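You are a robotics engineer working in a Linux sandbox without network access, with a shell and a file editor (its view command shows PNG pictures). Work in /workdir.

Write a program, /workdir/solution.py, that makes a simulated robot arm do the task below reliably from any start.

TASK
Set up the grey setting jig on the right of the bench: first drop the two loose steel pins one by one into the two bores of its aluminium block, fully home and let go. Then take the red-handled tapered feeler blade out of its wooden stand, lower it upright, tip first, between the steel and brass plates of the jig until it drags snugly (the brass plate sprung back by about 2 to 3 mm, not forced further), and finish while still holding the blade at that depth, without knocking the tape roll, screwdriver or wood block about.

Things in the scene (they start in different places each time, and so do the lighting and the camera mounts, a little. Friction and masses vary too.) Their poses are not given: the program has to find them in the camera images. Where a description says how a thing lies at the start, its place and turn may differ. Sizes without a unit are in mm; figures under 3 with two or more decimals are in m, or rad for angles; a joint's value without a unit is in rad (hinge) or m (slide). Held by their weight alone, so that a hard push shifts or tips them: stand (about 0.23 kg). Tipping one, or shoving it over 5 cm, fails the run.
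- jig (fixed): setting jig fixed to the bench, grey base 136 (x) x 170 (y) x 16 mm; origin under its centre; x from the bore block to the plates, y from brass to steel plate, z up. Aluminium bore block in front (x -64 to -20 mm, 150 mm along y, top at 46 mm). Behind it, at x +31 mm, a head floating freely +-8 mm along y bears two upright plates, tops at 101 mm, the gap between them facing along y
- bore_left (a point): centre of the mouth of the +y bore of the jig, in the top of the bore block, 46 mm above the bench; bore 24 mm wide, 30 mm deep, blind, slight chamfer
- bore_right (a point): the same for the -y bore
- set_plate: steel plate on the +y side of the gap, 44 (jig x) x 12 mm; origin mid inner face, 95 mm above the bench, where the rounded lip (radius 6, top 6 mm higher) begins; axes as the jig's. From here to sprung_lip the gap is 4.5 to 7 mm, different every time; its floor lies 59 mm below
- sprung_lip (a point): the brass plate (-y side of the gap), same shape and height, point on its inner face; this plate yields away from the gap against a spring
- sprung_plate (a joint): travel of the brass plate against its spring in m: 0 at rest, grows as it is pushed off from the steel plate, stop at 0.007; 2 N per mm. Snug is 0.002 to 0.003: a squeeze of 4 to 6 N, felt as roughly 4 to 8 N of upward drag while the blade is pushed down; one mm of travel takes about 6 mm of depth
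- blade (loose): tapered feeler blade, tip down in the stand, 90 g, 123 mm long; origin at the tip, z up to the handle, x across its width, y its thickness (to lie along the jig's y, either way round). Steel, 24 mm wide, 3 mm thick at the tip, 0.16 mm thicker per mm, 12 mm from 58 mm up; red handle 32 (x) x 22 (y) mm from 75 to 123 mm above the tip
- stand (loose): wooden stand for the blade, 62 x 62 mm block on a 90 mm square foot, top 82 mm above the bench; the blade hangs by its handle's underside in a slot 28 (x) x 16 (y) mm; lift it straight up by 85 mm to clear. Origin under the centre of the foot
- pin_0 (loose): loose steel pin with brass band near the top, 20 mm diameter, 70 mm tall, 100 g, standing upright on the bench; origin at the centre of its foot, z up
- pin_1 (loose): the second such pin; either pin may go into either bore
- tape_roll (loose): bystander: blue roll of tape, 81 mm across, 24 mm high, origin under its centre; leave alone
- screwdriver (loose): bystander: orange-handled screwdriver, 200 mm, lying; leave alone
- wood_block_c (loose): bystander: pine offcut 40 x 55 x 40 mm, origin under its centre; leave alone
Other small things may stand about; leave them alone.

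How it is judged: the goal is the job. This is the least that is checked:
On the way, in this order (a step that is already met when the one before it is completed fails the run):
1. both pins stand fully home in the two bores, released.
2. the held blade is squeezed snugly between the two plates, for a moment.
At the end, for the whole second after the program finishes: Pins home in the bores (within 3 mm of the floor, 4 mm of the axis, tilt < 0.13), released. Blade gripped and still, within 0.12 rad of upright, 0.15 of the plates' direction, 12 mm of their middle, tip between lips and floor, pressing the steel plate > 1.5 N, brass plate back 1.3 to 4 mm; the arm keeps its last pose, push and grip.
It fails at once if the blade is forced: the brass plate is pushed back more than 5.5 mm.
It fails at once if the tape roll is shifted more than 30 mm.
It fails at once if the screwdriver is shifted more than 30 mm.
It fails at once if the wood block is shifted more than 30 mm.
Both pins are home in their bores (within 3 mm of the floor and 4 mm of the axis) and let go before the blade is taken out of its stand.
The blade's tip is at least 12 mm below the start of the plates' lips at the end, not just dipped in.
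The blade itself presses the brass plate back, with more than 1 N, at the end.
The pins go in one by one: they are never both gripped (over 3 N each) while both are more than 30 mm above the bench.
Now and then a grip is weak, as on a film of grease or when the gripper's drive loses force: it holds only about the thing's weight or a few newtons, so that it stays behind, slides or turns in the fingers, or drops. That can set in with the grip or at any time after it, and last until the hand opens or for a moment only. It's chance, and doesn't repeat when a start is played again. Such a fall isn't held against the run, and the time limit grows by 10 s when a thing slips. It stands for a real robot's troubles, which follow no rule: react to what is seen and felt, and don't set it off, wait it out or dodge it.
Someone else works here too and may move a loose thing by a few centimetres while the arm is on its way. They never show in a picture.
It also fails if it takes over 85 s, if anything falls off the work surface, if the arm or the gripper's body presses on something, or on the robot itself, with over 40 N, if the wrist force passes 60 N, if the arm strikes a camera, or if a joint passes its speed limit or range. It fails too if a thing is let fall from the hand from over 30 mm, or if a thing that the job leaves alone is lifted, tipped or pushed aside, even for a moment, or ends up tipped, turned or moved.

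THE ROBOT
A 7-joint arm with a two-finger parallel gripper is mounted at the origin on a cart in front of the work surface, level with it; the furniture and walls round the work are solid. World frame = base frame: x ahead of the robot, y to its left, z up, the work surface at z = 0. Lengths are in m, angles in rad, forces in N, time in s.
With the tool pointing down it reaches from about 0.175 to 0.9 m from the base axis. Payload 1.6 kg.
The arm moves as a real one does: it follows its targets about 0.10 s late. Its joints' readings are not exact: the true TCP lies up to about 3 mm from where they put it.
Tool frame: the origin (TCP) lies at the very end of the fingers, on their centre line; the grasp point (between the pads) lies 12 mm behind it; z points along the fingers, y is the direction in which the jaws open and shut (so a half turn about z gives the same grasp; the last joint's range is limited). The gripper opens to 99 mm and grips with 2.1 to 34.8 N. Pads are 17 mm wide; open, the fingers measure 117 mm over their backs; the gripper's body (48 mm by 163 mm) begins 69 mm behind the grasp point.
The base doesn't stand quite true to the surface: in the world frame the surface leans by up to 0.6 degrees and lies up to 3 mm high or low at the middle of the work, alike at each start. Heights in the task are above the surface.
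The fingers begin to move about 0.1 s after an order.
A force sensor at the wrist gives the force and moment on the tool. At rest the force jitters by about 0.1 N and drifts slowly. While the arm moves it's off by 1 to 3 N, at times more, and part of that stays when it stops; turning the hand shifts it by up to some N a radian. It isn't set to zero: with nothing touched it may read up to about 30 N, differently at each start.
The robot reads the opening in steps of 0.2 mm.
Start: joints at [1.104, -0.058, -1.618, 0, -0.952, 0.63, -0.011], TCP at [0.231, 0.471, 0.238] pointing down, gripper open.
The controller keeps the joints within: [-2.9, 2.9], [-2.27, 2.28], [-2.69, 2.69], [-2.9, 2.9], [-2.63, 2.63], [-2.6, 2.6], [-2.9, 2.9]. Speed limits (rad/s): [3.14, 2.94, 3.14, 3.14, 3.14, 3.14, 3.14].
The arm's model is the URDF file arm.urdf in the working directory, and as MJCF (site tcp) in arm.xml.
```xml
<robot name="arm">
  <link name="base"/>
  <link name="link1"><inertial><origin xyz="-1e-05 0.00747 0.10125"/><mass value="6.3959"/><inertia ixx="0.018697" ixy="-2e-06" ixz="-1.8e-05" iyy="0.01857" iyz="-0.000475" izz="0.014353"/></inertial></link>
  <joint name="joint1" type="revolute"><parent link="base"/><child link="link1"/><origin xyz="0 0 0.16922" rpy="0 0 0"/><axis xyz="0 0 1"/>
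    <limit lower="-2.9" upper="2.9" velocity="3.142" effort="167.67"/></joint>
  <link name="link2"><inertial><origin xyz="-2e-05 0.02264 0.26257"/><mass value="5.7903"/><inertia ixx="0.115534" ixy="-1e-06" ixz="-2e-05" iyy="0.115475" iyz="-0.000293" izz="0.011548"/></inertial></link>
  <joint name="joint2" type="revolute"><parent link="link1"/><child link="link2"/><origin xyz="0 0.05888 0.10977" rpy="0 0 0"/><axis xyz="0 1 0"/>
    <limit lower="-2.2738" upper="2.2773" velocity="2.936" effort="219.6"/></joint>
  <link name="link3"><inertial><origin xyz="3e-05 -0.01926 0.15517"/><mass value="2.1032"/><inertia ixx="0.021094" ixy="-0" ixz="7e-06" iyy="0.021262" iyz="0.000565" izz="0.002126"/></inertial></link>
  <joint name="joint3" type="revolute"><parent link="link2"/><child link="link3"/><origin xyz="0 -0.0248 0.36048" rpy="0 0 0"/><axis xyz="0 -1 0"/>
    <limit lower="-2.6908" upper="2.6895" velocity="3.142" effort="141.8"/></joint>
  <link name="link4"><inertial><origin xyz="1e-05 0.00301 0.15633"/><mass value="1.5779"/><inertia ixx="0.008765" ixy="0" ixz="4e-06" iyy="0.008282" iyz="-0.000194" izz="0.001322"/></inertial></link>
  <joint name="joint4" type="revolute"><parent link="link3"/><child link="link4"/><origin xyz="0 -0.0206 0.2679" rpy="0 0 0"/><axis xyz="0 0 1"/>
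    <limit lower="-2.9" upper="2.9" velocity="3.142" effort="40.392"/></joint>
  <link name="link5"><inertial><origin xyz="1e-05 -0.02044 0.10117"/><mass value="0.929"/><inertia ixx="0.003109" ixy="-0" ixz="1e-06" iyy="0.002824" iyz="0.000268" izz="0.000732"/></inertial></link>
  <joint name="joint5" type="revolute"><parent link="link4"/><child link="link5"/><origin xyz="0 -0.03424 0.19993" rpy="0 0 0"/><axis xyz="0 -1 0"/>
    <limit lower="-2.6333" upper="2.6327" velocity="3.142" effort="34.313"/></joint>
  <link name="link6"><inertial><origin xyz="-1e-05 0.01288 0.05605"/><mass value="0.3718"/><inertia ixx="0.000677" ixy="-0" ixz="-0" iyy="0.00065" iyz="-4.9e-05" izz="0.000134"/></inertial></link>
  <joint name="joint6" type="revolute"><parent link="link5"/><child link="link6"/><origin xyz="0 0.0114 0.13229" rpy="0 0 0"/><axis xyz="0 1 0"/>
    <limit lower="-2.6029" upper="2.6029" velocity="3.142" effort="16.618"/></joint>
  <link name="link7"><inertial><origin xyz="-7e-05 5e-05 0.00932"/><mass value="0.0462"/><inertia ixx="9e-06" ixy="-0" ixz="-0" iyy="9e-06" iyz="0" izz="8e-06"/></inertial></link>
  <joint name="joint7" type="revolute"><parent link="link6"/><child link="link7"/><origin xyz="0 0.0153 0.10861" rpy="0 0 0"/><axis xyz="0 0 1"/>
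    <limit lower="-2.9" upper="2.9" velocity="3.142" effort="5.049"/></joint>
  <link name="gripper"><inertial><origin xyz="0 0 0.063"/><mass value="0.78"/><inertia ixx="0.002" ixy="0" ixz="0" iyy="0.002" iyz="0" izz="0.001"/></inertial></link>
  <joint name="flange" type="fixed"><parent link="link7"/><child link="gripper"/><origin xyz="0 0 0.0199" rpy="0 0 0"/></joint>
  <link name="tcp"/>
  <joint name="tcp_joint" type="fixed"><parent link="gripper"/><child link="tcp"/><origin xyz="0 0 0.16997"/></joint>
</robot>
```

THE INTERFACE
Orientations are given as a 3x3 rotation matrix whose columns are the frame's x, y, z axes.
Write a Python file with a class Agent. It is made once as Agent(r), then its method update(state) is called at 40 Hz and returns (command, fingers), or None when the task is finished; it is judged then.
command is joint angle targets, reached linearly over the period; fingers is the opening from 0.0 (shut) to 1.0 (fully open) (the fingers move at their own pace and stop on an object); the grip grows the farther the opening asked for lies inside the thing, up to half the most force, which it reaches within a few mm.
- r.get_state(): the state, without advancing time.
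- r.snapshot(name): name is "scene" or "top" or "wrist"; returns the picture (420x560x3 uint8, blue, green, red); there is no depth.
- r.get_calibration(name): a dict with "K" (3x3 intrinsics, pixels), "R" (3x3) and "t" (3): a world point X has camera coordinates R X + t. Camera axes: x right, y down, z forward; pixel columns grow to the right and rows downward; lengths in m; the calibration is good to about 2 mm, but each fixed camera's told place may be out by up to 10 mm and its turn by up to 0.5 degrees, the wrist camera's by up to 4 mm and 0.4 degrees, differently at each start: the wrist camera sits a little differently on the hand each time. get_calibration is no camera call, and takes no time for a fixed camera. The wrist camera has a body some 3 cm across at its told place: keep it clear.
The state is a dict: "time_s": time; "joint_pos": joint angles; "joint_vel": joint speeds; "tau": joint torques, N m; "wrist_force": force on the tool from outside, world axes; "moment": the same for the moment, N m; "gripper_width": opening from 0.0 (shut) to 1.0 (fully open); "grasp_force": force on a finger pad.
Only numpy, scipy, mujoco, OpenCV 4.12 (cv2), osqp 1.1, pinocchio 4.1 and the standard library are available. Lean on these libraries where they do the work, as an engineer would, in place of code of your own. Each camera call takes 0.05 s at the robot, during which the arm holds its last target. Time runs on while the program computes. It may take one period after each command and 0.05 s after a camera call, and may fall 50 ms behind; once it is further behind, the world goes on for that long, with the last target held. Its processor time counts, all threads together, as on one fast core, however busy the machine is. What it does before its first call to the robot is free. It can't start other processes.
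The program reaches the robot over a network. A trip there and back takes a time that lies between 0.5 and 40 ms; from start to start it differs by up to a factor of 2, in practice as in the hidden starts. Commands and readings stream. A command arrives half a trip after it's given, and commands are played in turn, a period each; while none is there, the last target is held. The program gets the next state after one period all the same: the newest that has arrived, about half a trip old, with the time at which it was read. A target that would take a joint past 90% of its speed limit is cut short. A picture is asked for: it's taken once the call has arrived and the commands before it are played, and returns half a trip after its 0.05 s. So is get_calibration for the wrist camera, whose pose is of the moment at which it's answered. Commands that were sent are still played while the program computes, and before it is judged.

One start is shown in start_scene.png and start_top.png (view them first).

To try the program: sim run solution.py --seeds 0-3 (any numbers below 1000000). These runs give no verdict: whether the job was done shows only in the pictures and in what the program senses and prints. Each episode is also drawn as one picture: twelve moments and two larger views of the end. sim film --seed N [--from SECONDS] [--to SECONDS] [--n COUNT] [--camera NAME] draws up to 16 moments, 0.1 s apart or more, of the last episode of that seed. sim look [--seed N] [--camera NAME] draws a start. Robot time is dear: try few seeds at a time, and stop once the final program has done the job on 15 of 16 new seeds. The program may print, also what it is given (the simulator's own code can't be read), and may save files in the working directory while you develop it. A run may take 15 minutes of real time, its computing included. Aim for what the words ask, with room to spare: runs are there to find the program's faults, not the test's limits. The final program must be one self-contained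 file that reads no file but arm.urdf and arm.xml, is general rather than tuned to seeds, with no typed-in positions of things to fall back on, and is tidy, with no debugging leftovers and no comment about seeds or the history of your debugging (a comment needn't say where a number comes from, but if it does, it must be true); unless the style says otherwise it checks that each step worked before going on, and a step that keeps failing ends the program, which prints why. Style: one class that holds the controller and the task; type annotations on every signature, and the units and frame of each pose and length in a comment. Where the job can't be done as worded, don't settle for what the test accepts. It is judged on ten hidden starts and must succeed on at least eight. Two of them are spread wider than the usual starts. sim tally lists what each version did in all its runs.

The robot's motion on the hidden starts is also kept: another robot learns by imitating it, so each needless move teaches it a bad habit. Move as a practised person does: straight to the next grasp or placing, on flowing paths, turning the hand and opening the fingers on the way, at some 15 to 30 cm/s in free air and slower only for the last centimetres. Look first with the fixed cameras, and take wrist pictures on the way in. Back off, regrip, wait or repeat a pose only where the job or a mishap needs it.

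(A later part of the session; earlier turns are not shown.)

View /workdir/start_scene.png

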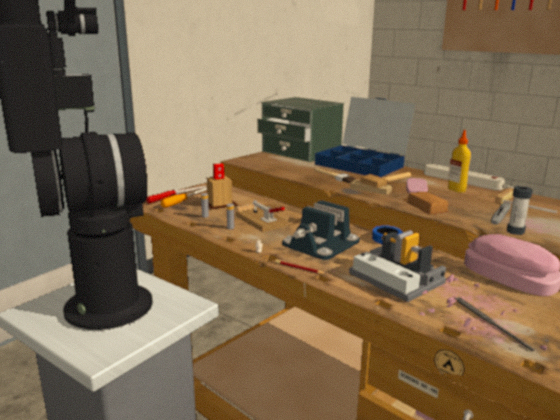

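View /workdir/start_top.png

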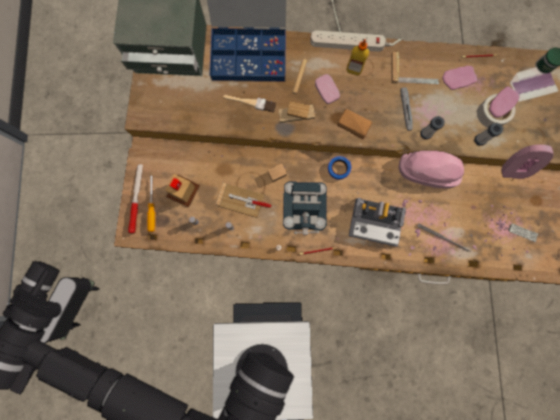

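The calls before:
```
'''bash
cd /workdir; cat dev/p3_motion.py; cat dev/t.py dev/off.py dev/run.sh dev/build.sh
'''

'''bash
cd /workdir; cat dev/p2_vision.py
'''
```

```text
    # ------------------------------------------------------------------ arm and gripper

    def _sense(self, state: dict[str, Any]) -> None:
        """Keep the newest state and a short history."""
        if not self.history or state["time_s"] > self.state["time_s"]:
            self.state = state
            self.history.append(state)

    def _opening(self) -> float:
        """Measured distance between the pads (m)."""
        return self.state["gripper_width"] * self.MAX_OPENING

    def _force(self, newest: int, oldest: int) -> Array:
        """Wrist force (N, world axes, not zeroed), averaged over readings counted back from now."""
        return np.mean([state["wrist_force"] for state in list(self.history)[::-1][newest:oldest]], axis=0)

    def _bumped(self, limit: float = 6.0) -> bool:
        """Whether the upward force on the hand has just jumped by the limit (N)."""
        return self._force(0, 1)[2] - self._force(4, 8)[2] > limit

    def _dropped(self) -> bool:
        """Whether the fingers have closed past the thing they held."""
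        return self._opening() < self.held_width - 0.004

    def _held_sideways(self) -> bool:
        """Whether the thing lies so far across the fingers that the hand must lean back to hold it upright."""
        return self.held[4] > self.FAR_LEAN

    def _hand_frame(self, joints: Array) -> Array:
        """World transform (m) of the hand at the given joint angles (rad)."""
        self.data.qpos[:] = joints
        mujoco.mj_kinematics(self.model, self.data)
        frame = np.eye(4)
        frame[:3, :3] = self.data.site("tcp").xmat.reshape(3, 3) * (-1, 1, -1)
        frame[:3, 3] = self.data.site("tcp").xpos
        return frame

    def _tcp(self) -> Array:
        """Measured TCP position (m, world)."""
        return self._hand_frame(self.state["joint_pos"])[:3, 3]

    def _solve_joints(self, pose: Pose, joints: Array) -> Array:
        """Joint angles (rad) for a hand pose (world), one period's travel at most from the given ones.

        The spare freedom keeps the fifth joint bent, which holds the elbow clear of its limit.
        """
        wanted, jacobian = self._frame(pose), np.zeros((6, 7))
        limit = self.model.jnt_range[:, 1] - 0.05  # rad
        solved = joints.copy()
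        solved[4] += 0.02 * (self.WRIST_BEND - solved[4])
        for _ in range(3):
            frame = self._hand_frame(solved)
            mujoco.mj_comPos(self.model, self.data)
            mujoco.mj_jacSite(self.model, self.data, jacobian[:3], jacobian[3:], self.model.site("tcp").id)
            error = np.r_[wanted[:3, 3] - frame[:3, 3], cv2.Rodrigues(wanted[:3, :3] @ frame[:3, :3].T)[0][:, 0]]
            freedom = jacobian * (1 - (solved / limit) ** 4)
            step = freedom.T @ np.linalg.solve(freedom @ jacobian.T + 1e-3 * np.eye(6), error)
            solved = np.clip(solved + step, -0.999 * limit, 0.999 * limit)
        return joints + (solved - joints) / max(1, abs(solved - joints).max() / (self.JOINT_SPEED * self.PERIOD))

    def _outward_yaw(self, point: Array) -> float:
        """Hand yaw (world) at which the hand lies in the arm's own plane when the TCP is at a point (m, world)."""
        return np.arctan2(point[1], point[0]) - np.arcsin(self.model.body_pos[:, 1].sum() / np.hypot(*point[:2]))

    def _send(self, goal: Pose, speed: float = CRUISE) -> None:
        """Start a smooth stroke to a hand pose (world) at up to speed (m/s); strokes under way blend into it."""
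        change = goal - self.goal
        turn_rate = self.TURN_RATE * max(speed / self.CRUISE, 0.5)
        cruise = max(np.linalg.norm(change[:3]) / speed, np.linalg.norm(change[3:]) / turn_rate, self.PERIOD)
        self.strokes.append((self.clock, cruise, change))
        self.goal = goal.copy()

    def _send_height(self, height: float, speed: float = CRUISE) -> None:
        """Start a vertical stroke to a TCP height (m, world)."""
        self._send(np.r_[self.goal[:2], height, self.goal[3:]], speed)

    def _reference(self) -> Pose:
        """The hand pose (world) to command now: each stroke is a steady move averaged over both ramp times."""
        self.strokes = [stroke for stroke in self.strokes if self.clock < sum(stroke[:2]) + sum(self.RAMPS)]
        pose, picks = self.goal.copy(), self._box((0, 1), (0, 1), (0, 1))
        for start, cruise, change in self.strokes:
            spans = np.array([cruise, *self.RAMPS])
            done = (-1) ** picks.sum(1) @ (self.clock - start - picks @ spans).clip(0) ** 3 / (6 * spans.prod())
            pose -= change * (1 - done)
        return pose

    def _follow(self, within: float = 0.0, unless: Callable[[], bool] = lambda: False) -> Step:
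        """Move on until the command is within a distance (m) of the goal; False if the condition came first."""
        while np.linalg.norm((self.goal - self._reference()) * (1, 1, 1, 0.1, 0.1, 0.1)) > within:
            yield
            if unless():
                return False
        return True

    def _wait(self, duration: float, unless: Callable[[], bool] = lambda: False) -> Step:
        """Let a time (s) pass; False if the condition came first."""
        for _ in range(round(duration / self.PERIOD)):
            yield
            if unless():
                return False
        return True

    def _halt(self) -> None:
        """Drop the strokes under way and stay where the hand is."""
        self.goal = np.r_[self._tcp(), self._reference()[3:]]
        self.strokes = []

    def _brake(self) -> None:
        """Cut the strokes under way short so that the hand slows smoothly to a stop."""
        for i, (start, cruise, change) in enumerate(self.strokes):
            share = np.clip((self.clock - start) / cruise, 0.01, 1)
            self.strokes[i] = start, share * cruise, share * change
            self.goal = self.goal - (1 - share) * change

    def _grip(self) -> Step:
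        """Close the fingers, anew if the grip feels weak; whether they stopped at the thing's width."""
        for attempt in range(3):
            if attempt:
                yield from self._release(self.held_width + 0.004)
            self.jaws = self.held_width - 0.012
            if not (yield from self._wait(0.7, lambda: self.state["grasp_force"] > self.FIRM_GRIP or self._dropped())):
                break
        yield from self._wait(0.2, lambda: self._opening() < self.held_width + 0.001)
        return abs(self._opening() - self.held_width) < 0.003

    def _release(self, opening: float) -> Step:
        """Open the fingers to an opening (m) and return as soon as they are off the thing."""
        self.jaws = opening
        yield from self._wait(1.0, lambda: self._opening() > min(self.held_width + 0.005, opening - 0.001))

    def _hand_pose_for(self, origin: Array, yaw: float) -> Pose:
        """Hand pose (world) of the given yaw that has the held thing upright with its origin at a point (m, world)."""
        pose = np.array([0, 0, 0, yaw, -self.held[4], 0])
        pose[:3] = origin - self._frame(pose)[:3, :3] @ self.held[:3]
        return pose

    def _on_jig(self, x: float, y: float, z: float) -> Array:
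        """World position (m) of a point in the jig's frame (m)."""
        return self._place(self._frame(self.jig), np.array([[x, y, z]]))[0]

from off import *
ref=pickle.load(open('dev/data/start_007.pkl','rb')); sift=cv2.SIFT_create(); bf=cv2.BFMatcher(); N=[]; a._note=lambda n,**k:N.append(k); ims=[]
F={c:sift.detectAndCompute(ref[c][0],None) for c in ('top','scene')}
def v(c,s):
    im=cv2.imread(f'dev/looks/{c}_{s}.png'); m=np.zeros(im.shape[:2],'u1'); m[(30 if c=='top' else 150):330,130:]=1; k,d=sift.detectAndCompute(im,m); M_=[x for x,y in bf.knnMatch(F[c][1],d,k=2) if x.distance<.75*y.distance]
    H=cv2.estimateAffine2D(np.float32([F[c][0][x.queryIdx].pt for x in M_]),np.float32([k[x.trainIdx].pt for x in M_]),ransacReprojThreshold=2)[0]; C=ref[c][1]
    return im.astype('f4'),np.vstack([H,[0,0,1]])@C['K']@np.c_[C['R'],C['t']]
def views():
    for s in range(18):
        r.d=pickle.load(open(f'dev/data/start_{s:03d}.pkl','rb')); yield s,a._fixed_view('top'),a._fixed_view('scene')
    for s in range(200,260): yield s,v('top',s),v('scene',s)
for s,top,scene in views():
    try: J=a._spot_jig(top); b,p=a._survey(top,scene)
    except RuntimeError as e: print(s,e); continue
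    k=N[-1]; sc=np.r_[k['pins'],0,0]
    if sc[1]<1.5*sc[2] or sc[1]<.2 or k['blade'][0]<1.5*k['blade'][1]: print(s,k)
    im=top[0].astype('u1').copy(); draw(a,top,[a.block_top,a.plate],J,im); draw(a,top,[a.handle_corners*[2,1,1]],b,im)
    for q in p[:2]: cv2.circle(im,tuple(a._project(top[1],q[None,:3]+[0,0,.06])[0].astype(int).tolist()),9,(255,255,0))
    o=a._project(top[1],np.array([[.76,.5,0]]))[0].astype(int); ims.append(im[o[1]:o[1]+130,o[0]:o[0]+310])
sheet(ims,6)
import sys,time; sys.path.insert(0,'/workdir/dev')
from util import *
import os
src=open('/workdir/solution.py').read() if 0 else ''.join(open(f'/workdir/dev/{f}.py').read() for f in ('p1_head','p4_task','p3_motion','p2_vision'))
exec(src)
class Fake:
    def snapshot(s,n): return s.d[n][0]
    def get_calibration(s,n): return s.d[n][1]
    def get_state(s): return s.d['state']
class A(Agent):
    def _hand_frame(s,q):
        x,R=fk(q); T=np.eye(4); T[:3,:3]=R*[-1,1,-1]; T[:3,3]=x; return T
    def _opening(s): return s.state['gripper_width']*.099
    def _sense(s,st): s.state=st; s.history=[st]
    def _note(s,n,**k): print('  ',n,k)
def draw(a,view,parts,pose,im,col=(0,255,0),f=1,off=(0,0)):
    P=view[1]@a._frame(pose); p,_=a._outline(P,parts)
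    for u in a._project(P,p): cv2.circle(im,(int((u[0]-off[0]+.5)*f),int((u[1]-off[1]+.5)*f)),1 if f>2 else 0,col,-1)
def crop(a,view,parts,pose,size=300):
    u=a._project(view[1]@a._frame(pose),np.vstack(parts)); c=(u.min(0)+u.max(0))/2; h=int((u.max(0)-u.min(0)).max()/2+15); o=c.astype(int)-h
    im=cv2.warpAffine(np.nan_to_num(view[0]),np.array([[1,0,-o[0]],[0,1,-o[1]]],float),(2*h,2*h)); im=cv2.resize((255*(im.clip(0,255)/255)**.75).astype('u1'),(size,size),interpolation=cv2.INTER_CUBIC)
    draw(a,view,parts,pose,im,f=size/2/h,off=o); return im
def sheet(ims,n,f='/workdir/dev/m.png'):
    ims=ims+[ims[0]*0]*(-len(ims)%n); cv2.imwrite(f,np.vstack([np.hstack(ims[i:i+n]) for i in range(0,len(ims),n)]))
if __name__=='__main__':
    r=Fake(); a=A(r)
    for f in sorted(glob.glob('dev/data/start*'))[::-1]:
        r.d=pickle.load(open(f,'rb')); a._sense(r.d['state']); t=time.process_time()
        top,scene=a._fixed_view('top'),a._fixed_view('scene')
        bl,pins=a._survey(top,scene); t1=time.process_time(); a.jig=a._spot_jig(top); t2=time.process_time(); a._calibrate_wrist(); t3=time.process_time()
        K=r.d['wrist'][1]['K']; E=np.linalg.inv(K)@a.wrist_projection; c=-E[:,:3].T@E[:,3]*[-1,1,-1]-[-0.08268454,-0.00925239,-0.1503679]
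        rv=Rotation.from_matrix((E[:,:3]*[-1,1,-1]).T@Rotation.from_rotvec([-0.24525141,0.24425116,-1.55691527]).as_matrix().T).as_rotvec()
        print(f[-7:-4],bl[:2].round(2),a.jig[[0,1,3]].round(2),(c*1000).round(1),np.degrees(rv).round(2),np.round([t1-t,t2-t1,t3-t2],3))
    log,pics=pickle.load(open('dev/data/explore0.pkl','rb')); o=[p for p in pics if p['tag']!='mv']; ims=[]
    def wv(i):
        r.d={'wrist':(o[i]['im'],0),'state':o[i]['s'][1]}; return a._wrist_view()[0]
    for g,see,parts,I in ((pins[0],a._see_pin,a.pin_parts,(1,4,2,3)),(pins[1],a._see_pin,a.pin_parts,(1,4,2,3)),(bl,a._see_blade,[a.handle],(5,6))):
        sp=None
        for i in I:
            t=time.process_time(); v=wv(i); x=see(v,g,sp); print(time.process_time()-t)
            if x: g,sp=x
            ims.append(crop(a,v,parts,g))
    a.jig_measured=False
    for i in range(7,16):
        t=time.process_time(); v=wv(i); a._see_jig(v); print(time.process_time()-t); ims.append(crop(a,v,[a.block_top,*a.screws],a.jig))
    sheet(ims,5)
r=Fake(); a=A(r)
def load(s): return pickle.load(open(f'/workdir/dev/data/r{s}.pkl','rb'))
def view(p):
    r.d={'wrist':(p['im'],0),'state':p['state']}; a.wrist_projection=p['W']; return a._wrist_view()[0][0],p['P']
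def note(L,i,n): return [k for t,j,m,k in L['notes'] if j==i and m==n]
#!/bin/bash
cd /workdir; cat dev/p1_head.py dev/p4_task.py dev/p3_motion.py dev/p2_vision.py dev/logger.py $2 > dev/trial.py
sim run dev/trial.py --seeds $1 > dev/out.txt
awk '/^seed [0-9]+:/{s=$2+0} /TAG/{system("mv dev/data/run_"$2".pkl dev/data/r"s".pkl"); next} /drawn/{next} {sub(/peaks \(.*\): /,""); print}' dev/out.txt
cd /workdir; cat dev/p1_head.py dev/p4_task.py dev/p3_motion.py dev/p2_vision.py | grep -v 'self._note(' | sed -e :a -e '/^\n*$/{$d;N;ba' -e '}' > solution.py
```

```text
    # ------------------------------------------------------------------ picture tools

    @staticmethod
    def _sample(image: Array, pixels: Array, method: int = cv2.INTER_LINEAR) -> Array:
        """Picture values at a 2-D array of pixels; NaN outside the picture."""
        return cv2.remap(image, pixels.astype(np.float32), None, method, borderValue=(np.nan,) * 3)

    @staticmethod
    def _greyness(image: Array) -> Array:
        """0 on bench wood, lit or shaded, and about 1 on bare metal."""
        blueness = np.log((image[..., 0] + 2) / (image[..., 2] + 2))
        sparse = blueness[::4, ::4]
        warm = sparse[sparse < -0.28]
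        wood = np.median(warm) if warm.size > 500 else -0.35
        return np.clip(np.minimum((wood - blueness) / wood * 1.2 - 0.1, (0.55 - blueness) * 4), 0, 1.2)

    @staticmethod
    def _redness(image: Array) -> Array:
        """1 on the handle's red, lit or shaded, and 0 on wood, brass and grey."""
        return np.clip((np.log((image[..., 2] + 5) / (image[..., 1] + 5)) - 0.55) / 0.35, 0, 1)

    def _hide(self, view: View, points: Array, margin: int = 2) -> None:
        """Blank a convex solid (m, the view's frame) and a margin (px) round it out of the picture."""
        hull = cv2.convexHull(np.round(self._project(view[1], points)).astype(np.int32))
        cv2.fillConvexPoly(view[0], hull, (np.nan,) * 3)
        cv2.polylines(view[0], [hull], True, (np.nan,) * 3, 2 * margin)

    def _match(self, field: Array, projection: Array, shape: Array, poses: Array, rim: float = 2.5) -> Array:
        """For each pose (projection's frame): the field inside the shape's outline less that a rim (px) outside."""
        turn = np.linspace(0, 2 * np.pi, 12, endpoint=False) + 0.25
        directions = np.c_[np.cos(turn), np.sin(turn)].astype(np.float32)
        corners = self._project((projection @ self._frame(poses)).astype(np.float32), shape.astype(np.float32))
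        extremes = np.take_along_axis(corners, (directions @ corners.swapaxes(1, 2)).argmax(2)[..., None], 1)
        sides = np.roll(extremes, -1, 1) - extremes
        outline = np.concatenate([extremes + 0.25 * sides, extremes + 0.75 * sides], 1)
        sides = np.tile(sides, (1, 2, 1))
        length = np.hypot(sides[..., 0], sides[..., 1]) + 1e-6
        outward = sides[..., ::-1] * np.float32([rim, -rim]) / length[..., None]
        core = (outline + outline.mean(1, keepdims=True)) / 2
        middle, inner, outer = (np.nan_to_num(self._sample(field, pixels), nan=0.3)
                                for pixels in (core, outline - outward / 2, outline + outward))
        return np.average((middle + 2 * inner) / 3 - outer, 1, length)

    def _outline(self, projection: Array, parts: Sequence[Array]) -> tuple[Array, Array]:
        """Points (m, the parts' frame) along the visible outlines of convex parts, and the outlines' directions."""
        points, tangents = np.zeros((0, 3)), np.zeros((0, 3))
        for part in parts:
            pixels = self._project(projection, part).astype(np.float32)
            order = cv2.convexHull(pixels, returnPoints=False)[:, 0]
            hull = pixels[order]
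            visible = [cv2.pointPolygonTest(hull, p.tolist(), True) < -1.5 for p in self._project(projection, points)]
            loop = np.append(order, order[0])
            run = np.r_[0, np.cumsum(np.linalg.norm(np.diff(pixels[loop], axis=0), axis=1))]  # px
            place = np.interp(np.arange(1, run[-1] - 0.1, max(2.5, run[-1] / 90)), run, np.arange(len(loop)))
            side = place.astype(int)
            along = part[loop[side + 1]] - part[loop[side]]
            points = np.vstack([points[visible], part[loop[side]] + along * (place - side)[:, None]])
            tangents = np.vstack([tangents[visible], along])
        return points, tangents

    def _normals(self, projection: Array, points: Array, tangents: Array) -> tuple[Array, Array]:
        """Pixels of outline points (m, the projection's frame) and the outline's unit normals in the picture."""
        pixels = self._project(projection, points)
        along = self._project(projection, points + 0.01 * tangents) - pixels
        return pixels, along[:, ::-1] * (1, -1) / np.linalg.norm(along, axis=1, keepdims=True)

    @staticmethod
    def _contrast(one: Array, other: Array, mean: Array) -> Array:
        """Difference of colours about a mean colour. Brightness counts little, as it may be only a shadow."""
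        hue = (mean + 1) / np.sqrt(np.einsum("...i,...i", mean + 1, mean + 1))[..., None]
        change = one - other
        return np.sqrt(np.einsum("...i,...i", change, change) - 0.975 * np.einsum("...i,...i", change, hue) ** 2)

    def _find_edges(self, image: Array, pixels: Array, normals: Array, reach: float) -> tuple[Array, Array]:
        """Offset (px) of the clearest edge within reach (px) along each normal, and its weight (NaN if hidden)."""
        steps = np.arange(-reach - 1, reach + 1.1, 0.5)
        profile = self._sample(image, pixels[:, None] + normals[:, None] * steps[:, None], cv2.INTER_CUBIC)
        mean = profile.mean(1, keepdims=True)
        strength = np.nan_to_num(self._contrast(profile[:, 2:], profile[:, :-2], mean))
        before, here, after = strength[:, :-2], strength[:, 1:-1], strength[:, 2:]
        merit = here * (here >= before) * (here > after) * np.exp(-0.7 * (steps[2:-2] / reach) ** 2)
        best = np.arange(len(pixels)), merit.argmax(1)
        shift = (before[best] - after[best]) / (before[best] - 2 * here[best] + after[best] - 1e-6)
        weight = np.where(np.isnan(mean[:, 0, 0]), np.nan, np.clip(merit[best] / 1.5 - 0.7, 0, 1))
        return steps[2:-2][best[1]] + 0.25 * np.clip(shift, -1, 1), weight

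    def _search_edges(self, view: View, parts: Sequence[Array], poses: Array) -> Pose:
        """Of a grid of poses (the view's frame), the one that puts most of the parts' outline on edges."""
        seen_from = (view[1] @ self._frame(poses)).astype(np.float32)
        points, tangents = self._outline(seen_from[len(poses) // 2], parts)
        normals = self._normals(seen_from[len(poses) // 2], points, tangents)[1].astype(np.float32)
        pixels = self._project(seen_from, points.astype(np.float32))
        one, other = self._sample(view[0], pixels + normals), self._sample(view[0], pixels - normals)
        strength = np.nan_to_num(self._contrast(one, other, one + other), nan=2.0)
        return poses[(strength / (strength + 10)).mean(1).argmax()]

    def _fit(self, view: View, outline: Callable[[Array], tuple[Array, Array]], prior: Pose,
             spread: Sequence[float], start: Pose, reaches: Sequence[float]) -> tuple[Pose, float]:
        """Pull a thing's outline onto the picture's edges, searching ever shorter reaches (px).

        Poses are in the view's frame; spread holds the prior's standard deviations (m, rad). Returns the pose
        and the share of the outline in sight that lies on an edge.
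        """
        image, projection = view
        pose, support = start.copy(), 0.0
        stiffness = np.diag(1 / (np.square(spread) + 1e-12))
        nudges = np.vstack([np.zeros(6), 1e-5 * np.eye(6)])
        for reach in reaches:
            seen_from = projection @ self._frame(pose)
            points, tangents = outline(seen_from)
            pixels, normals = self._normals(seen_from, points, tangents)
            offsets, weight = self._find_edges(image, pixels, normals, reach)
            in_sight, weight = np.isfinite(weight).sum(), np.nan_to_num(weight)
            moved = ((self._project(projection @ self._frame(pose + nudges), points) - pixels) * normals).sum(2)
            slope, step = moved[1:].T / 1e-5, np.zeros(6)
            for tolerance in reach * np.array([0.6, 0.35, 0.25, 0.2]):  # px
                trust = weight / (1 + ((offsets - slope @ step) / tolerance) ** 2)
                information = stiffness + slope.T * trust @ slope
                step = np.linalg.solve(information, slope.T @ (trust * offsets) + stiffness @ (prior - pose))
            pose += step
            support = weight[abs(offsets - slope @ step) < 0.8].sum() / max(in_sight, 0.3 * len(points))
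        return pose, support

    def _fit_parts(self, view: View, parts: Sequence[Array], prior: Pose, spread: Sequence[float],
                   reaches: Sequence[float] = (3, 2, 1.5)) -> tuple[Pose, float]:
        """_fit for the outline of convex parts."""
        return self._fit(view, lambda projection: self._outline(projection, parts), prior, spread, prior, reaches)

    # ------------------------------------------------------------------ cameras

    def _fixed_view(self, name: str) -> View:
        """A picture from a fixed camera; world frame."""
        camera = self.robot.get_calibration(name)
        return self.robot.snapshot(name).astype(np.float32), camera["K"] @ np.c_[camera["R"], camera["t"]]

    def _calibrate_wrist(self) -> None:
        """Find how the wrist camera sits on the resting hand from the outline of the fingers in its picture."""
        image = self.robot.snapshot("wrist").astype(np.float32)
        camera = self.robot.get_calibration("wrist")
        told = camera["K"] @ np.c_[camera["R"], camera["t"]] @ self._hand_frame(self.state["joint_pos"])
        finger = self.FINGER_EDGES + (0, self._opening() / 2, 0)
        edges = np.vstack([finger, finger * (1, -1, 1), [self.PALM_EDGE]])
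        samples = [(a + (b - a) * share, b - a) for a, b in edges
                   for share in np.linspace(0.12, 0.88, 12 if np.linalg.norm(b - a) > 0.01 else 3)]
        outline = tuple(np.array(samples).swapaxes(0, 1))
        none, spread = np.zeros(6), [0.005] * 3 + [0.015] * 3  # shift of the hand in its own frame; m, rad
        silhouette = cv2.cvtColor(np.clip(image.max(2), 40, 62), cv2.COLOR_GRAY2BGR)
        rough = self._fit((silhouette, told), lambda _: outline, none, spread, none, (20, 12, 6))[0]
        shift, support = self._fit((image, told), lambda _: outline, none, spread, rough, (3, 2))
        if support < 0.5:
            raise RuntimeError("the wrist camera does not show the fingers where they should be")
        self.wrist_projection = told @ self._frame(shift)

    def _wrist_view(self) -> tuple[View, Array]:
        """A wrist picture (world frame) with the hand blanked out, and the hand's world transform at exposure."""
        image = self.robot.snapshot("wrist").astype(np.float32)
        self._sense(self.robot.get_state())
        times = [state["time_s"] for state in self.history]
        joints = np.array([state["joint_pos"] for state in self.history])
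        hand = self._hand_frame(np.array([np.interp(times[-1] - self.EXPOSURE_AGE, times, q) for q in joints.T]))
        pad = self._opening() / 2  # m, hand y
        for side in (1, -1):
            for box in (((-0.007, 0.008), (pad, pad + 0.008), (0.0, 0.045)),
                        ((-0.012, 0.013), (pad, pad + 0.010), (0.043, 0.08)),
                        ((-0.016, 0.017), (pad, pad + 0.036), (0.071, 0.09))):  # m, hand frame
                self._hide((image, self.wrist_projection), self._box(*box) * (1, side, 1), 1)
        self._hide((image, self.wrist_projection), self._box((-0.02, 0.021), (-0.08, 0.08), (0.082, 0.1)))
        return (image, self.wrist_projection @ np.linalg.inv(hand)), hand

    # ------------------------------------------------------------------ finding things with the fixed cameras

    def _in_workspace(self, points: Array) -> Array:
        """Which of the x, y points (m, world) lie in the searched area."""
        low, high = np.transpose(self.WORKSPACE)
        return ((points > low) & (points < high)).all(-1)

    def _spots(self, field: Array, projection: Array, height: float, largest: int) -> Array:
        """x, y (m, world, taken at z = height) of the patches up to largest (px) across in a top picture's field."""
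        pixels = [np.zeros(2)]
        for level in (0.5, 0.8):
            _, labels, stats, centres = cv2.connectedComponentsWithStats((field > level).astype(np.uint8))
            size = stats[:, 2:4].max(1)  # px
            pixels += list(centres[(stats[:, cv2.CC_STAT_AREA] > 12) & (size < 22)])
        pixels += list(4 * np.argwhere(((size >= 22) & (size < largest))[labels[::4, ::4]])[:, ::-1])
        points = self._unproject(projection, np.array(pixels), height)
        return points[self._in_workspace(points)]

    def _spot_upright(self, top: View, scene: View, whole: Array, flank: Array, largest: int,
                      slack: float) -> list[tuple[float, Pose, Pose]]:
        """Where colour fields of both fixed cameras show an upright thing: score and world pose by each, best first.

        whole and flank are its shapes from above and from the side. From above it may merge into a patch up to
        largest (px) across. The cameras may disagree by slack (m).
        """
        found = []
        for x, y in self._spots(*top, whole[:, 2].max() - 0.02, largest):
            poses = self._grid(np.array([x, y, 0, 0, 0, 0]), {0: (0.008, 0.002), 1: (0.008, 0.002)})
            top_scores = self._match(*top, whole, poses, 2).clip(0)
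            pose = poses[top_scores.argmax()]
            poses = self._grid(pose, {1: (slack, 0.003), 2: (0.6 * slack, 0.004)})
            side_scores = self._match(*scene, flank, poses, 3)
            found.append((top_scores.max() * side_scores.max(), pose, poses[side_scores.argmax()]))
        found.sort(key=lambda entry: -entry[0])
        return [entry for i, entry in enumerate(found)
                if all(np.linalg.norm(entry[1] - better[1]) > 0.02 for better in found[:i])]

    def _survey(self, top: View, scene: View) -> tuple[Pose, list[Pose]]:
        """World poses of the blade in its stand and of what looks like upright pins, likeliest first."""
        side = cv2.GaussianBlur(scene[0], (0, 0), 0.7)
        hang = self.STAND_TOP - self.HANDLE_SPAN[0]  # m, height of the tip above the bench
        handle, red = self.handle_corners + (0, 0, hang), (self._redness(top[0]), top[1])
        blades = self._spot_upright(red, (self._redness(side), scene[1]), handle, handle, 80, 0.036)
        if not blades or blades[0][0] < 0.15:
            raise RuntimeError("the blade's handle is not in the fixed cameras' pictures")
        _, by_top, by_side = blades[0]
        stand = self._search_edges(top, self.stand,
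                                   self._grid(by_top, {0: (0.006, 0.002), 1: (0.006, 0.002), 3: (0.8, 0.05)}))
        poses = stand + np.outer((0, 1), (0, 0, 0, np.pi / 2, 0, 0))
        yaw = poses[self._match(*red, handle, poses, 1).argmax(), 3]

        dull = np.clip(2.5 - 2 * side[..., 2] / cv2.blur(side[..., 2], (31, 31)), 0.3, 1)  # flanks darker than wood
        flanks = self._greyness(side) * dull, scene[1] @ self._frame(by_side - by_top)
        pins = self._spot_upright((self._greyness(top[0]), top[1]), flanks, self.pin[::2], self.pin_parts[0][::2],
                                  22, 0.013)
        self._note("survey", yaw=yaw, blade=np.round([b[0] for b in blades[:2]], 2), pins=np.round([p[0] for p in pins[:4]], 2), at=np.round([p[1][:2] for p in pins[:3]], 2).tolist())
< truncated lines 226-241 >
...max(size) - 0.150) + abs(min(size) - 0.044)
                if misfit < best_misfit and self._in_workspace(np.array(centre)):
                    best_misfit, best = misfit, (centre, np.radians(degrees + 90 * (size[0] > size[1])))
        if best is None:
            raise RuntimeError("the jig is not in the top picture")
        (x, y), yaw = best
        poses = np.array([[x - self.BORE_X * np.cos(a), y - self.BORE_X * np.sin(a), 0,
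                           self._nearest_turn(a, 0, 2 * np.pi), 0, 0] for a in (yaw, yaw + np.pi)])
        head = self._box((0.0, 0.015, 0.045), np.linspace(-0.06, 0.06, 7), (self.GAP_FLOOR,))  # m, jig frame
        warmth = self._sample(image[..., 2], self._project(projection @ self._frame(poses), head)).mean(1)
        return self._fit_parts(top, [self.block_top], poses[warmth.argmin()], (0.005, 0.005, 0, 0.05, 0, 0))[0]

    def _spot_clutter(self, top: View) -> Array:
        """World points (m) over the large grey things on the bench, which are taken to be as tall as the jig."""
        height = self.LIP_Z + self.LIP_RADIUS
        large = cv2.morphologyEx((self._greyness(top[0]) > 0.5).astype(np.uint8), cv2.MORPH_OPEN, np.ones((9, 9)))
        _, labels, stats, _ = cv2.connectedComponentsWithStats(large)
        rows, columns = np.nonzero((stats[:, cv2.CC_STAT_AREA] < 8000)[labels[::3, ::3]])  # px; the floor is larger
        points = self._unproject(top[1], 3 * np.c_[np.r_[columns, 0], np.r_[rows, 0]], height / 2)
        return np.c_[points, np.full(len(points), height)]

    # ------------------------------------------------------------------ measuring with the wrist camera

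    @staticmethod
    def _peaks(poses: Array, scores: Array, floor: float, count: int) -> list[Pose]:
        """Up to count poses (any one frame) that score above the floor and lie 2 cm apart, best first."""
        peaks, scores = [], scores.copy()
        while len(peaks) < count and scores.max() > floor:
            peaks.append(poses[scores.argmax()])
            scores[np.linalg.norm((poses - peaks[-1])[:, :2], axis=1) < 0.021] = floor
        return peaks

    def _see_pins(self, view: View, guess: Pose, count: int) -> list[Pose]:
        """World poses of up to count upright pins round the guess, nearest first."""
        grey = self._greyness(view[0])
        poses = self._grid(guess, {0: (0.08, 0.005), 1: (0.08, 0.005)})
        peaks = self._peaks(poses, self._match(grey, view[1], self.pin[::2], poses), 0.12, 5)
        pins: list[Pose] = []
        for peak in sorted(peaks, key=lambda pose: np.linalg.norm(pose - guess)):
            if len(pins) < count and all(np.linalg.norm(peak - pin) > 0.025 for pin in pins):
                merit, pose = self._refine(view, grey, self.pin_parts, peak, 0)
                pins += [pose] * (merit > 0)
        return pins

    def _see_blade(self, view: View, guess: Pose) -> Pose | None:
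        """World pose of the upright blade near the guess."""
        red, pose = self._redness(view[0]), guess
        for spans in ({0: (0.08, 0.005), 1: (0.08, 0.005)}, {0: (0.009, 0.003), 1: (0.009, 0.003), 3: (1.5, 0.15)},
                      {0: (0.003, 0.0015), 1: (0.003, 0.0015), 3: (0.2, 0.04)}):
            poses = self._grid(pose, spans)
            pose = poses[self._match(red, view[1], self.handle_corners, poses, 1200 * spans[0][1]).argmax()]
        merit, pose = self._refine(view, red, [self.handle], pose, 0.1)
        return pose if merit > 0 else None

    def _refine(self, view: View, colour: Array, parts: Sequence[Array], rough: Pose,
                turn: float) -> tuple[float, Pose]:
        """A merit, above 0 if edges and colour bear the thing out, and its exact world pose.

        turn is the standard deviation (rad) of the rough pose's yaw.
        """
        start = self._search_edges(view, parts, self._grid(rough, {0: (0.009, 0.001), 1: (0.009, 0.001)}))
        pose, support = self._fit_parts(view, parts, start, (0.005, 0.005, 0.002, turn, 0, 0))
        score = self._match(colour, view[1], np.vstack(parts), pose[None])[0]
        self._note("refine", score=score, support=support, pose=pose)
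        return float(support + 0.4 * score - 0.78), pose

    def _blobs(self, view: View, colour: Array, height: float) -> Array:
        """World poses, at z = height (m), along the middles of the colour's finger-wide patches off the jig."""
        depth = cv2.distanceTransform((colour > 0.45).astype(np.uint8), cv2.DIST_L2, 3)  # px
        rows, columns = np.nonzero((depth >= cv2.dilate(depth, np.ones((3, 3))) - 0.4) & (depth > 4) & (depth < 24))
        points = self._unproject(view[1], np.c_[np.r_[columns, 0], np.r_[rows, 0]], height)
        points = np.unique(np.round(points / 0.004), axis=0) * 0.004
        poses = np.c_[points, np.tile((height, 0, 0, 0), (len(points), 1))]
        on_jig = (abs(self._place(np.linalg.inv(self._frame(self.jig)), poses[:, :3])[:, :2]) < (0.068, 0.085)).all(1)
        return poses[self._in_workspace(points) & ~on_jig]

    def _steel_below(self, handle: Array) -> Array:
        """The blade's steel (m) in the same frame as the plain or the turned handle."""
        return self.steel if handle is self.handle else self.steel[:, (1, 0, 2)]

    def _see_lying(self, view: View, parts: Sequence[Array], near: Array | None = None) -> tuple[float, Pose | None]:
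        """Merit and world pose of a pin or handle lying with its x axis down, if given near a world x, y (m)."""
        if parts is self.pin_parts:
            colour = self._greyness(view[0])
        else:  # closing fills the handle's rivets
            colour = cv2.morphologyEx(np.nan_to_num(self._redness(view[0])), cv2.MORPH_CLOSE, np.ones((15, 15)))
        middle = (0, 0, parts[0][:, 2].mean())  # m, the thing's frame
        centred = [part - middle for part in parts]
        spots = self._blobs(view, colour, parts[0][:, 0].max() + self.jig[2] / 2)
        if near is not None:
            spots = spots[np.linalg.norm(spots[:, :2] - near, axis=1) < 0.1 + middle[2]]
        turns = self._grid(np.array([0, 0, 0, 0, np.pi / 2, 0]), {3: (1.5, 0.15)})
        poses = (spots[:1500, None] + turns).reshape(-1, 6)
        best_merit, best = 0.0, None
        if len(poses):
            for peak in self._peaks(poses, self._match(colour, view[1], centred[0][::2], poses), 0.15, 5):
                for flip in (0, np.pi):
                    merit, pose = self._refine(view, colour, centred, peak + (0, 0, 0, flip, 0, 0), 0.15)
                    pose[:3] -= self._frame(pose)[:3, :3] @ middle
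                    if parts is self.pin_parts:
                        marks = self._box((-0.009,), (-0.003, 0, 0.003), (0.05, np.mean(self.PIN_BAND)))  # m, pin frame
                        seen = self._sample(colour, self._project(view[1] @ self._frame(pose), marks).reshape(3, 2, 2))
                        merit += min(np.mean(seen[:, 0] - seen[:, 1]) - 0.55, 0) - 0.05
                    else:
                        steel = self._steel_below(parts[0])
                        merit += self._match(self._greyness(view[0]), view[1], steel, pose[None])[0] - 0.35
                    if merit > best_merit:
                        best_merit, best = merit, pose
        self._note("lying", merit=best_merit, pose=np.zeros(1) if best is None else best)
        return best_merit, best

    def _crowding(self, view: View, thing: Pose, spot: float, opening: float) -> float:
        """Share of the bench that is not bare where fingers at an opening (m) would flank a lying thing.

        thing is its world pose and spot (m) the z of the grip in its own frame.
        """
        aside = opening / 2 + np.linspace(0, 0.02, 6)
        patch = self._box((0,), np.r_[aside, -aside], spot + np.linspace(-0.022, 0.022, 12))
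        pixels = self._project(view[1] @ self._frame(thing), patch)[None]
        foreign = cv2.GaussianBlur(np.nan_to_num(self._greyness(view[0]) + self._redness(view[0])), (0, 0), 1)
        outlined = cv2.morphologyEx(foreign, cv2.MORPH_GRADIENT, np.ones((5, 5))) > 0.35  # stains fade gradually
        return round(float(np.nanmean(self._sample(np.float32(outlined | (foreign > 0.9)), pixels))), 2)

    def _see_stray_pin(self, view: View) -> Pose | None:
        """World pose of a pin anywhere in sight, lying or upright, preferring one that is not already known."""
        found = [self._see_lying(view, self.pin_parts)]
        grey = self._greyness(view[0])
        poses = self._blobs(view, grey, self.PIN_LENGTH) * (1, 1, 0, 0, 0, 0)
        if len(poses):
            for peak in self._peaks(poses, self._match(grey, view[1], self.pin[::2], poses), 0.15, 4):
                merit, pose = self._refine(view, grey, self.pin_parts, peak, 0)
                known = any(np.linalg.norm(pose - pin) < 0.05 for pin in self.pins)
                found.append((0.4 * merit if known else merit, pose))
        return max(found, key=lambda entry: entry[0])[1]

    def _see_stray_blade(self, view: View) -> tuple[Pose, Array] | None:
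        """World pose of the lying blade and its handle's shape, with x and y swapped if it lies flat."""
        found = [(*self._see_lying(view, [handle]), handle) for handle in (self.turned_handle, self.handle)]
        _, pose, handle = max(found, key=lambda entry: entry[0])
        return None if pose is None else (pose, handle)

    def _see_jig(self, view: View) -> Pose | None:
        """World pose of the jig from the bore block's outline and its two screw heads."""
        parts, marks, start = [self.block_top, *self.screws], self.screws, self.jig
        if self.goal[4] < -self.FAR_LEAN:  # the palm hides most of the block, so the plates help out
            for steel, brass in self.faces[-1:]:
                parts += [self.plate + (0, y, 0) for y in (brass - self.LIP_RADIUS, steel + self.LIP_RADIUS)]
            marks = parts
        elif not self.jig_measured:
            start = self._search_edges(view, parts, self._grid(start, {0: (0.03, 0.0015), 1: (0.03, 0.0015)}))
        poses = self._grid(start, {0: (0.003, 0.001), 1: (0.003, 0.001), 2: (0.0045, 0.0015), 3: (0.015, 0.015)})
        start = self._search_edges(view, marks, poses)
        pose, support = self._fit_parts(view, parts, start, (0.003, 0.003, 0.003, 0.02, 0, 0), (2, 1.5, 1.5))
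        self._note("jig", support=support, pose=pose, d=(pose - self.jig) * 1000)
        return pose if support > 0.4 else None

    def _see_plates(self, view: View, gaps: tuple[float, float]) -> Array | None:
        """Jig y (m) of the inner faces of the steel and the brass plate, given the range of their gap (m)."""
        view = view[0], view[1] @ self._frame(self.jig)
        yellow = np.log((view[0][..., 2] + 2) / (view[0][..., 0] + 2))
        poses = self._grid(np.array([0, -0.010, 0, 0, 0, 0]), {1: (0.015, 0.0005)})  # of the plate's mid-plane
        start = poses[self._match(yellow, view[1], self.plate, poses).argmax()]
        brass, brass_support = self._fit_parts(view, [self.plate], start, (0.001, 0.002, 0.001, 0.005, 0, 0.005))
        beside = brass + np.r_[self._frame(brass)[:3, 1] * (2 * self.LIP_RADIUS + np.mean(gaps)), 0, 0, 0]
        start = self._search_edges(view, [self.plate], self._grid(beside, {1: (np.ptp(gaps) / 2, 0.00025)}))
        steel, steel_support = self._fit_parts(view, [self.plate], start, (0, 0.002, 0, 0, 0, 0))
        middles = self._place(self._frame(np.array([steel, brass])), np.array([[self.PLATES_X, 0, self.LIP_Z]]))
        faces = middles[:, 0, 1] + (-self.LIP_RADIUS, self.LIP_RADIUS)
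        self._note("plates", sup=(steel_support, brass_support), faces=faces * 1000, gap=1000 * (faces[0] - faces[1]), brass=brass)
        return faces if brass_support > 0.5 and steel_support > 0.25 else None

    def _see_home(self, view: View, bore_y: float) -> bool:
        """Whether a pin's head shows where it must when the pin stands on the floor of the bore at jig y (m)."""
        home, head = np.r_[self._on_jig(self.BORE_X, bore_y, self.BORE_FLOOR), 0, 0, 0], self.pin_parts[1:]
        start = self._search_edges(view, head, self._grid(home, {0: (0.007, 0.001), 1: (0.007, 0.001)}))
        pose, support = self._fit_parts(view, head, start, (0.002, 0.002, 0, 0, 0, 0))
        self._note("home", support=support, d=(pose - home)[:2] * 1000)
        return support > 0.5 and np.linalg.norm(pose - home) < 0.006

    def _see_held(self, image: Array) -> None:
        """Update the pose (hand frame) of the thing in the fingers, which may have slid or turned in them."""
        view, spread = (image, self.wrist_projection), (0.0015, 0.0005, 0.0015, 0, 0.02, 0)  # m, rad
        pose, support = self._fit_parts(view, self.held_parts, self.held, spread)
        if support < 0.75:
            pivot = np.array([0, 0, 0.012])  # m, hand frame, between the pads
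            slips = self._grid(np.r_[pivot - (0, 0, 0.008), 0, 0, 0],
                               {0: (0.003, 0.003), 2: (0.027, 0.0015), 4: (0.4, 0.04)})
            origins = self._place(self._frame(slips), self.held[None, :3] - pivot)[:, 0]
            start = self._search_edges(view, self.held_parts, np.c_[origins, slips[:, 3:] + self.held[3:]])
            slipped, slipped_support = self._fit_parts(view, self.held_parts, start, spread)
            if slipped_support > support + 0.05:
                pose, support = slipped, slipped_support
        self._note("held", support=support, pose=pose, d=(pose - self.held) * 1000)
        if support > 0.5:
            self.held = pose

    def _view_past_held(self) -> View:
        """A wrist picture (world frame) in which the held thing is measured and then blanked out."""
        view, hand = self._wrist_view()
        self._see_held(view[0])
        first = self.held_parts[0]
        for shape in [self.pin] if self.held_parts is self.pin_parts else [first, self._steel_below(first)]:
            self._hide(view, self._place(hand @ self._frame(self.held), shape), 1)
        return view

    def _look_at_jig(self) -> None:
        """Measure the held thing and, if they are in sight, the jig and its plates at rest."""
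        view = self._view_past_held()
        jig = self._see_jig(view)
        if jig is None:
            if self.jig_measured:
                return
            raise RuntimeError("the wrist camera does not show the jig where the top camera did")
        if not self.jig_measured:
            top_error = (jig - self.jig) * (1, 1, 0, 0, 0, 0)  # m, world; much the same all over the bench
            self.pins, self.blade = [pin + top_error for pin in self.pins], self.blade + top_error
        self.jig, self.jig_measured = jig, True
        faces = self._see_plates(view, (0.004, 0.0075))
        if faces is not None and self.goal[4] > -self.FAR_LEAN:
            self.faces.append(faces)
```

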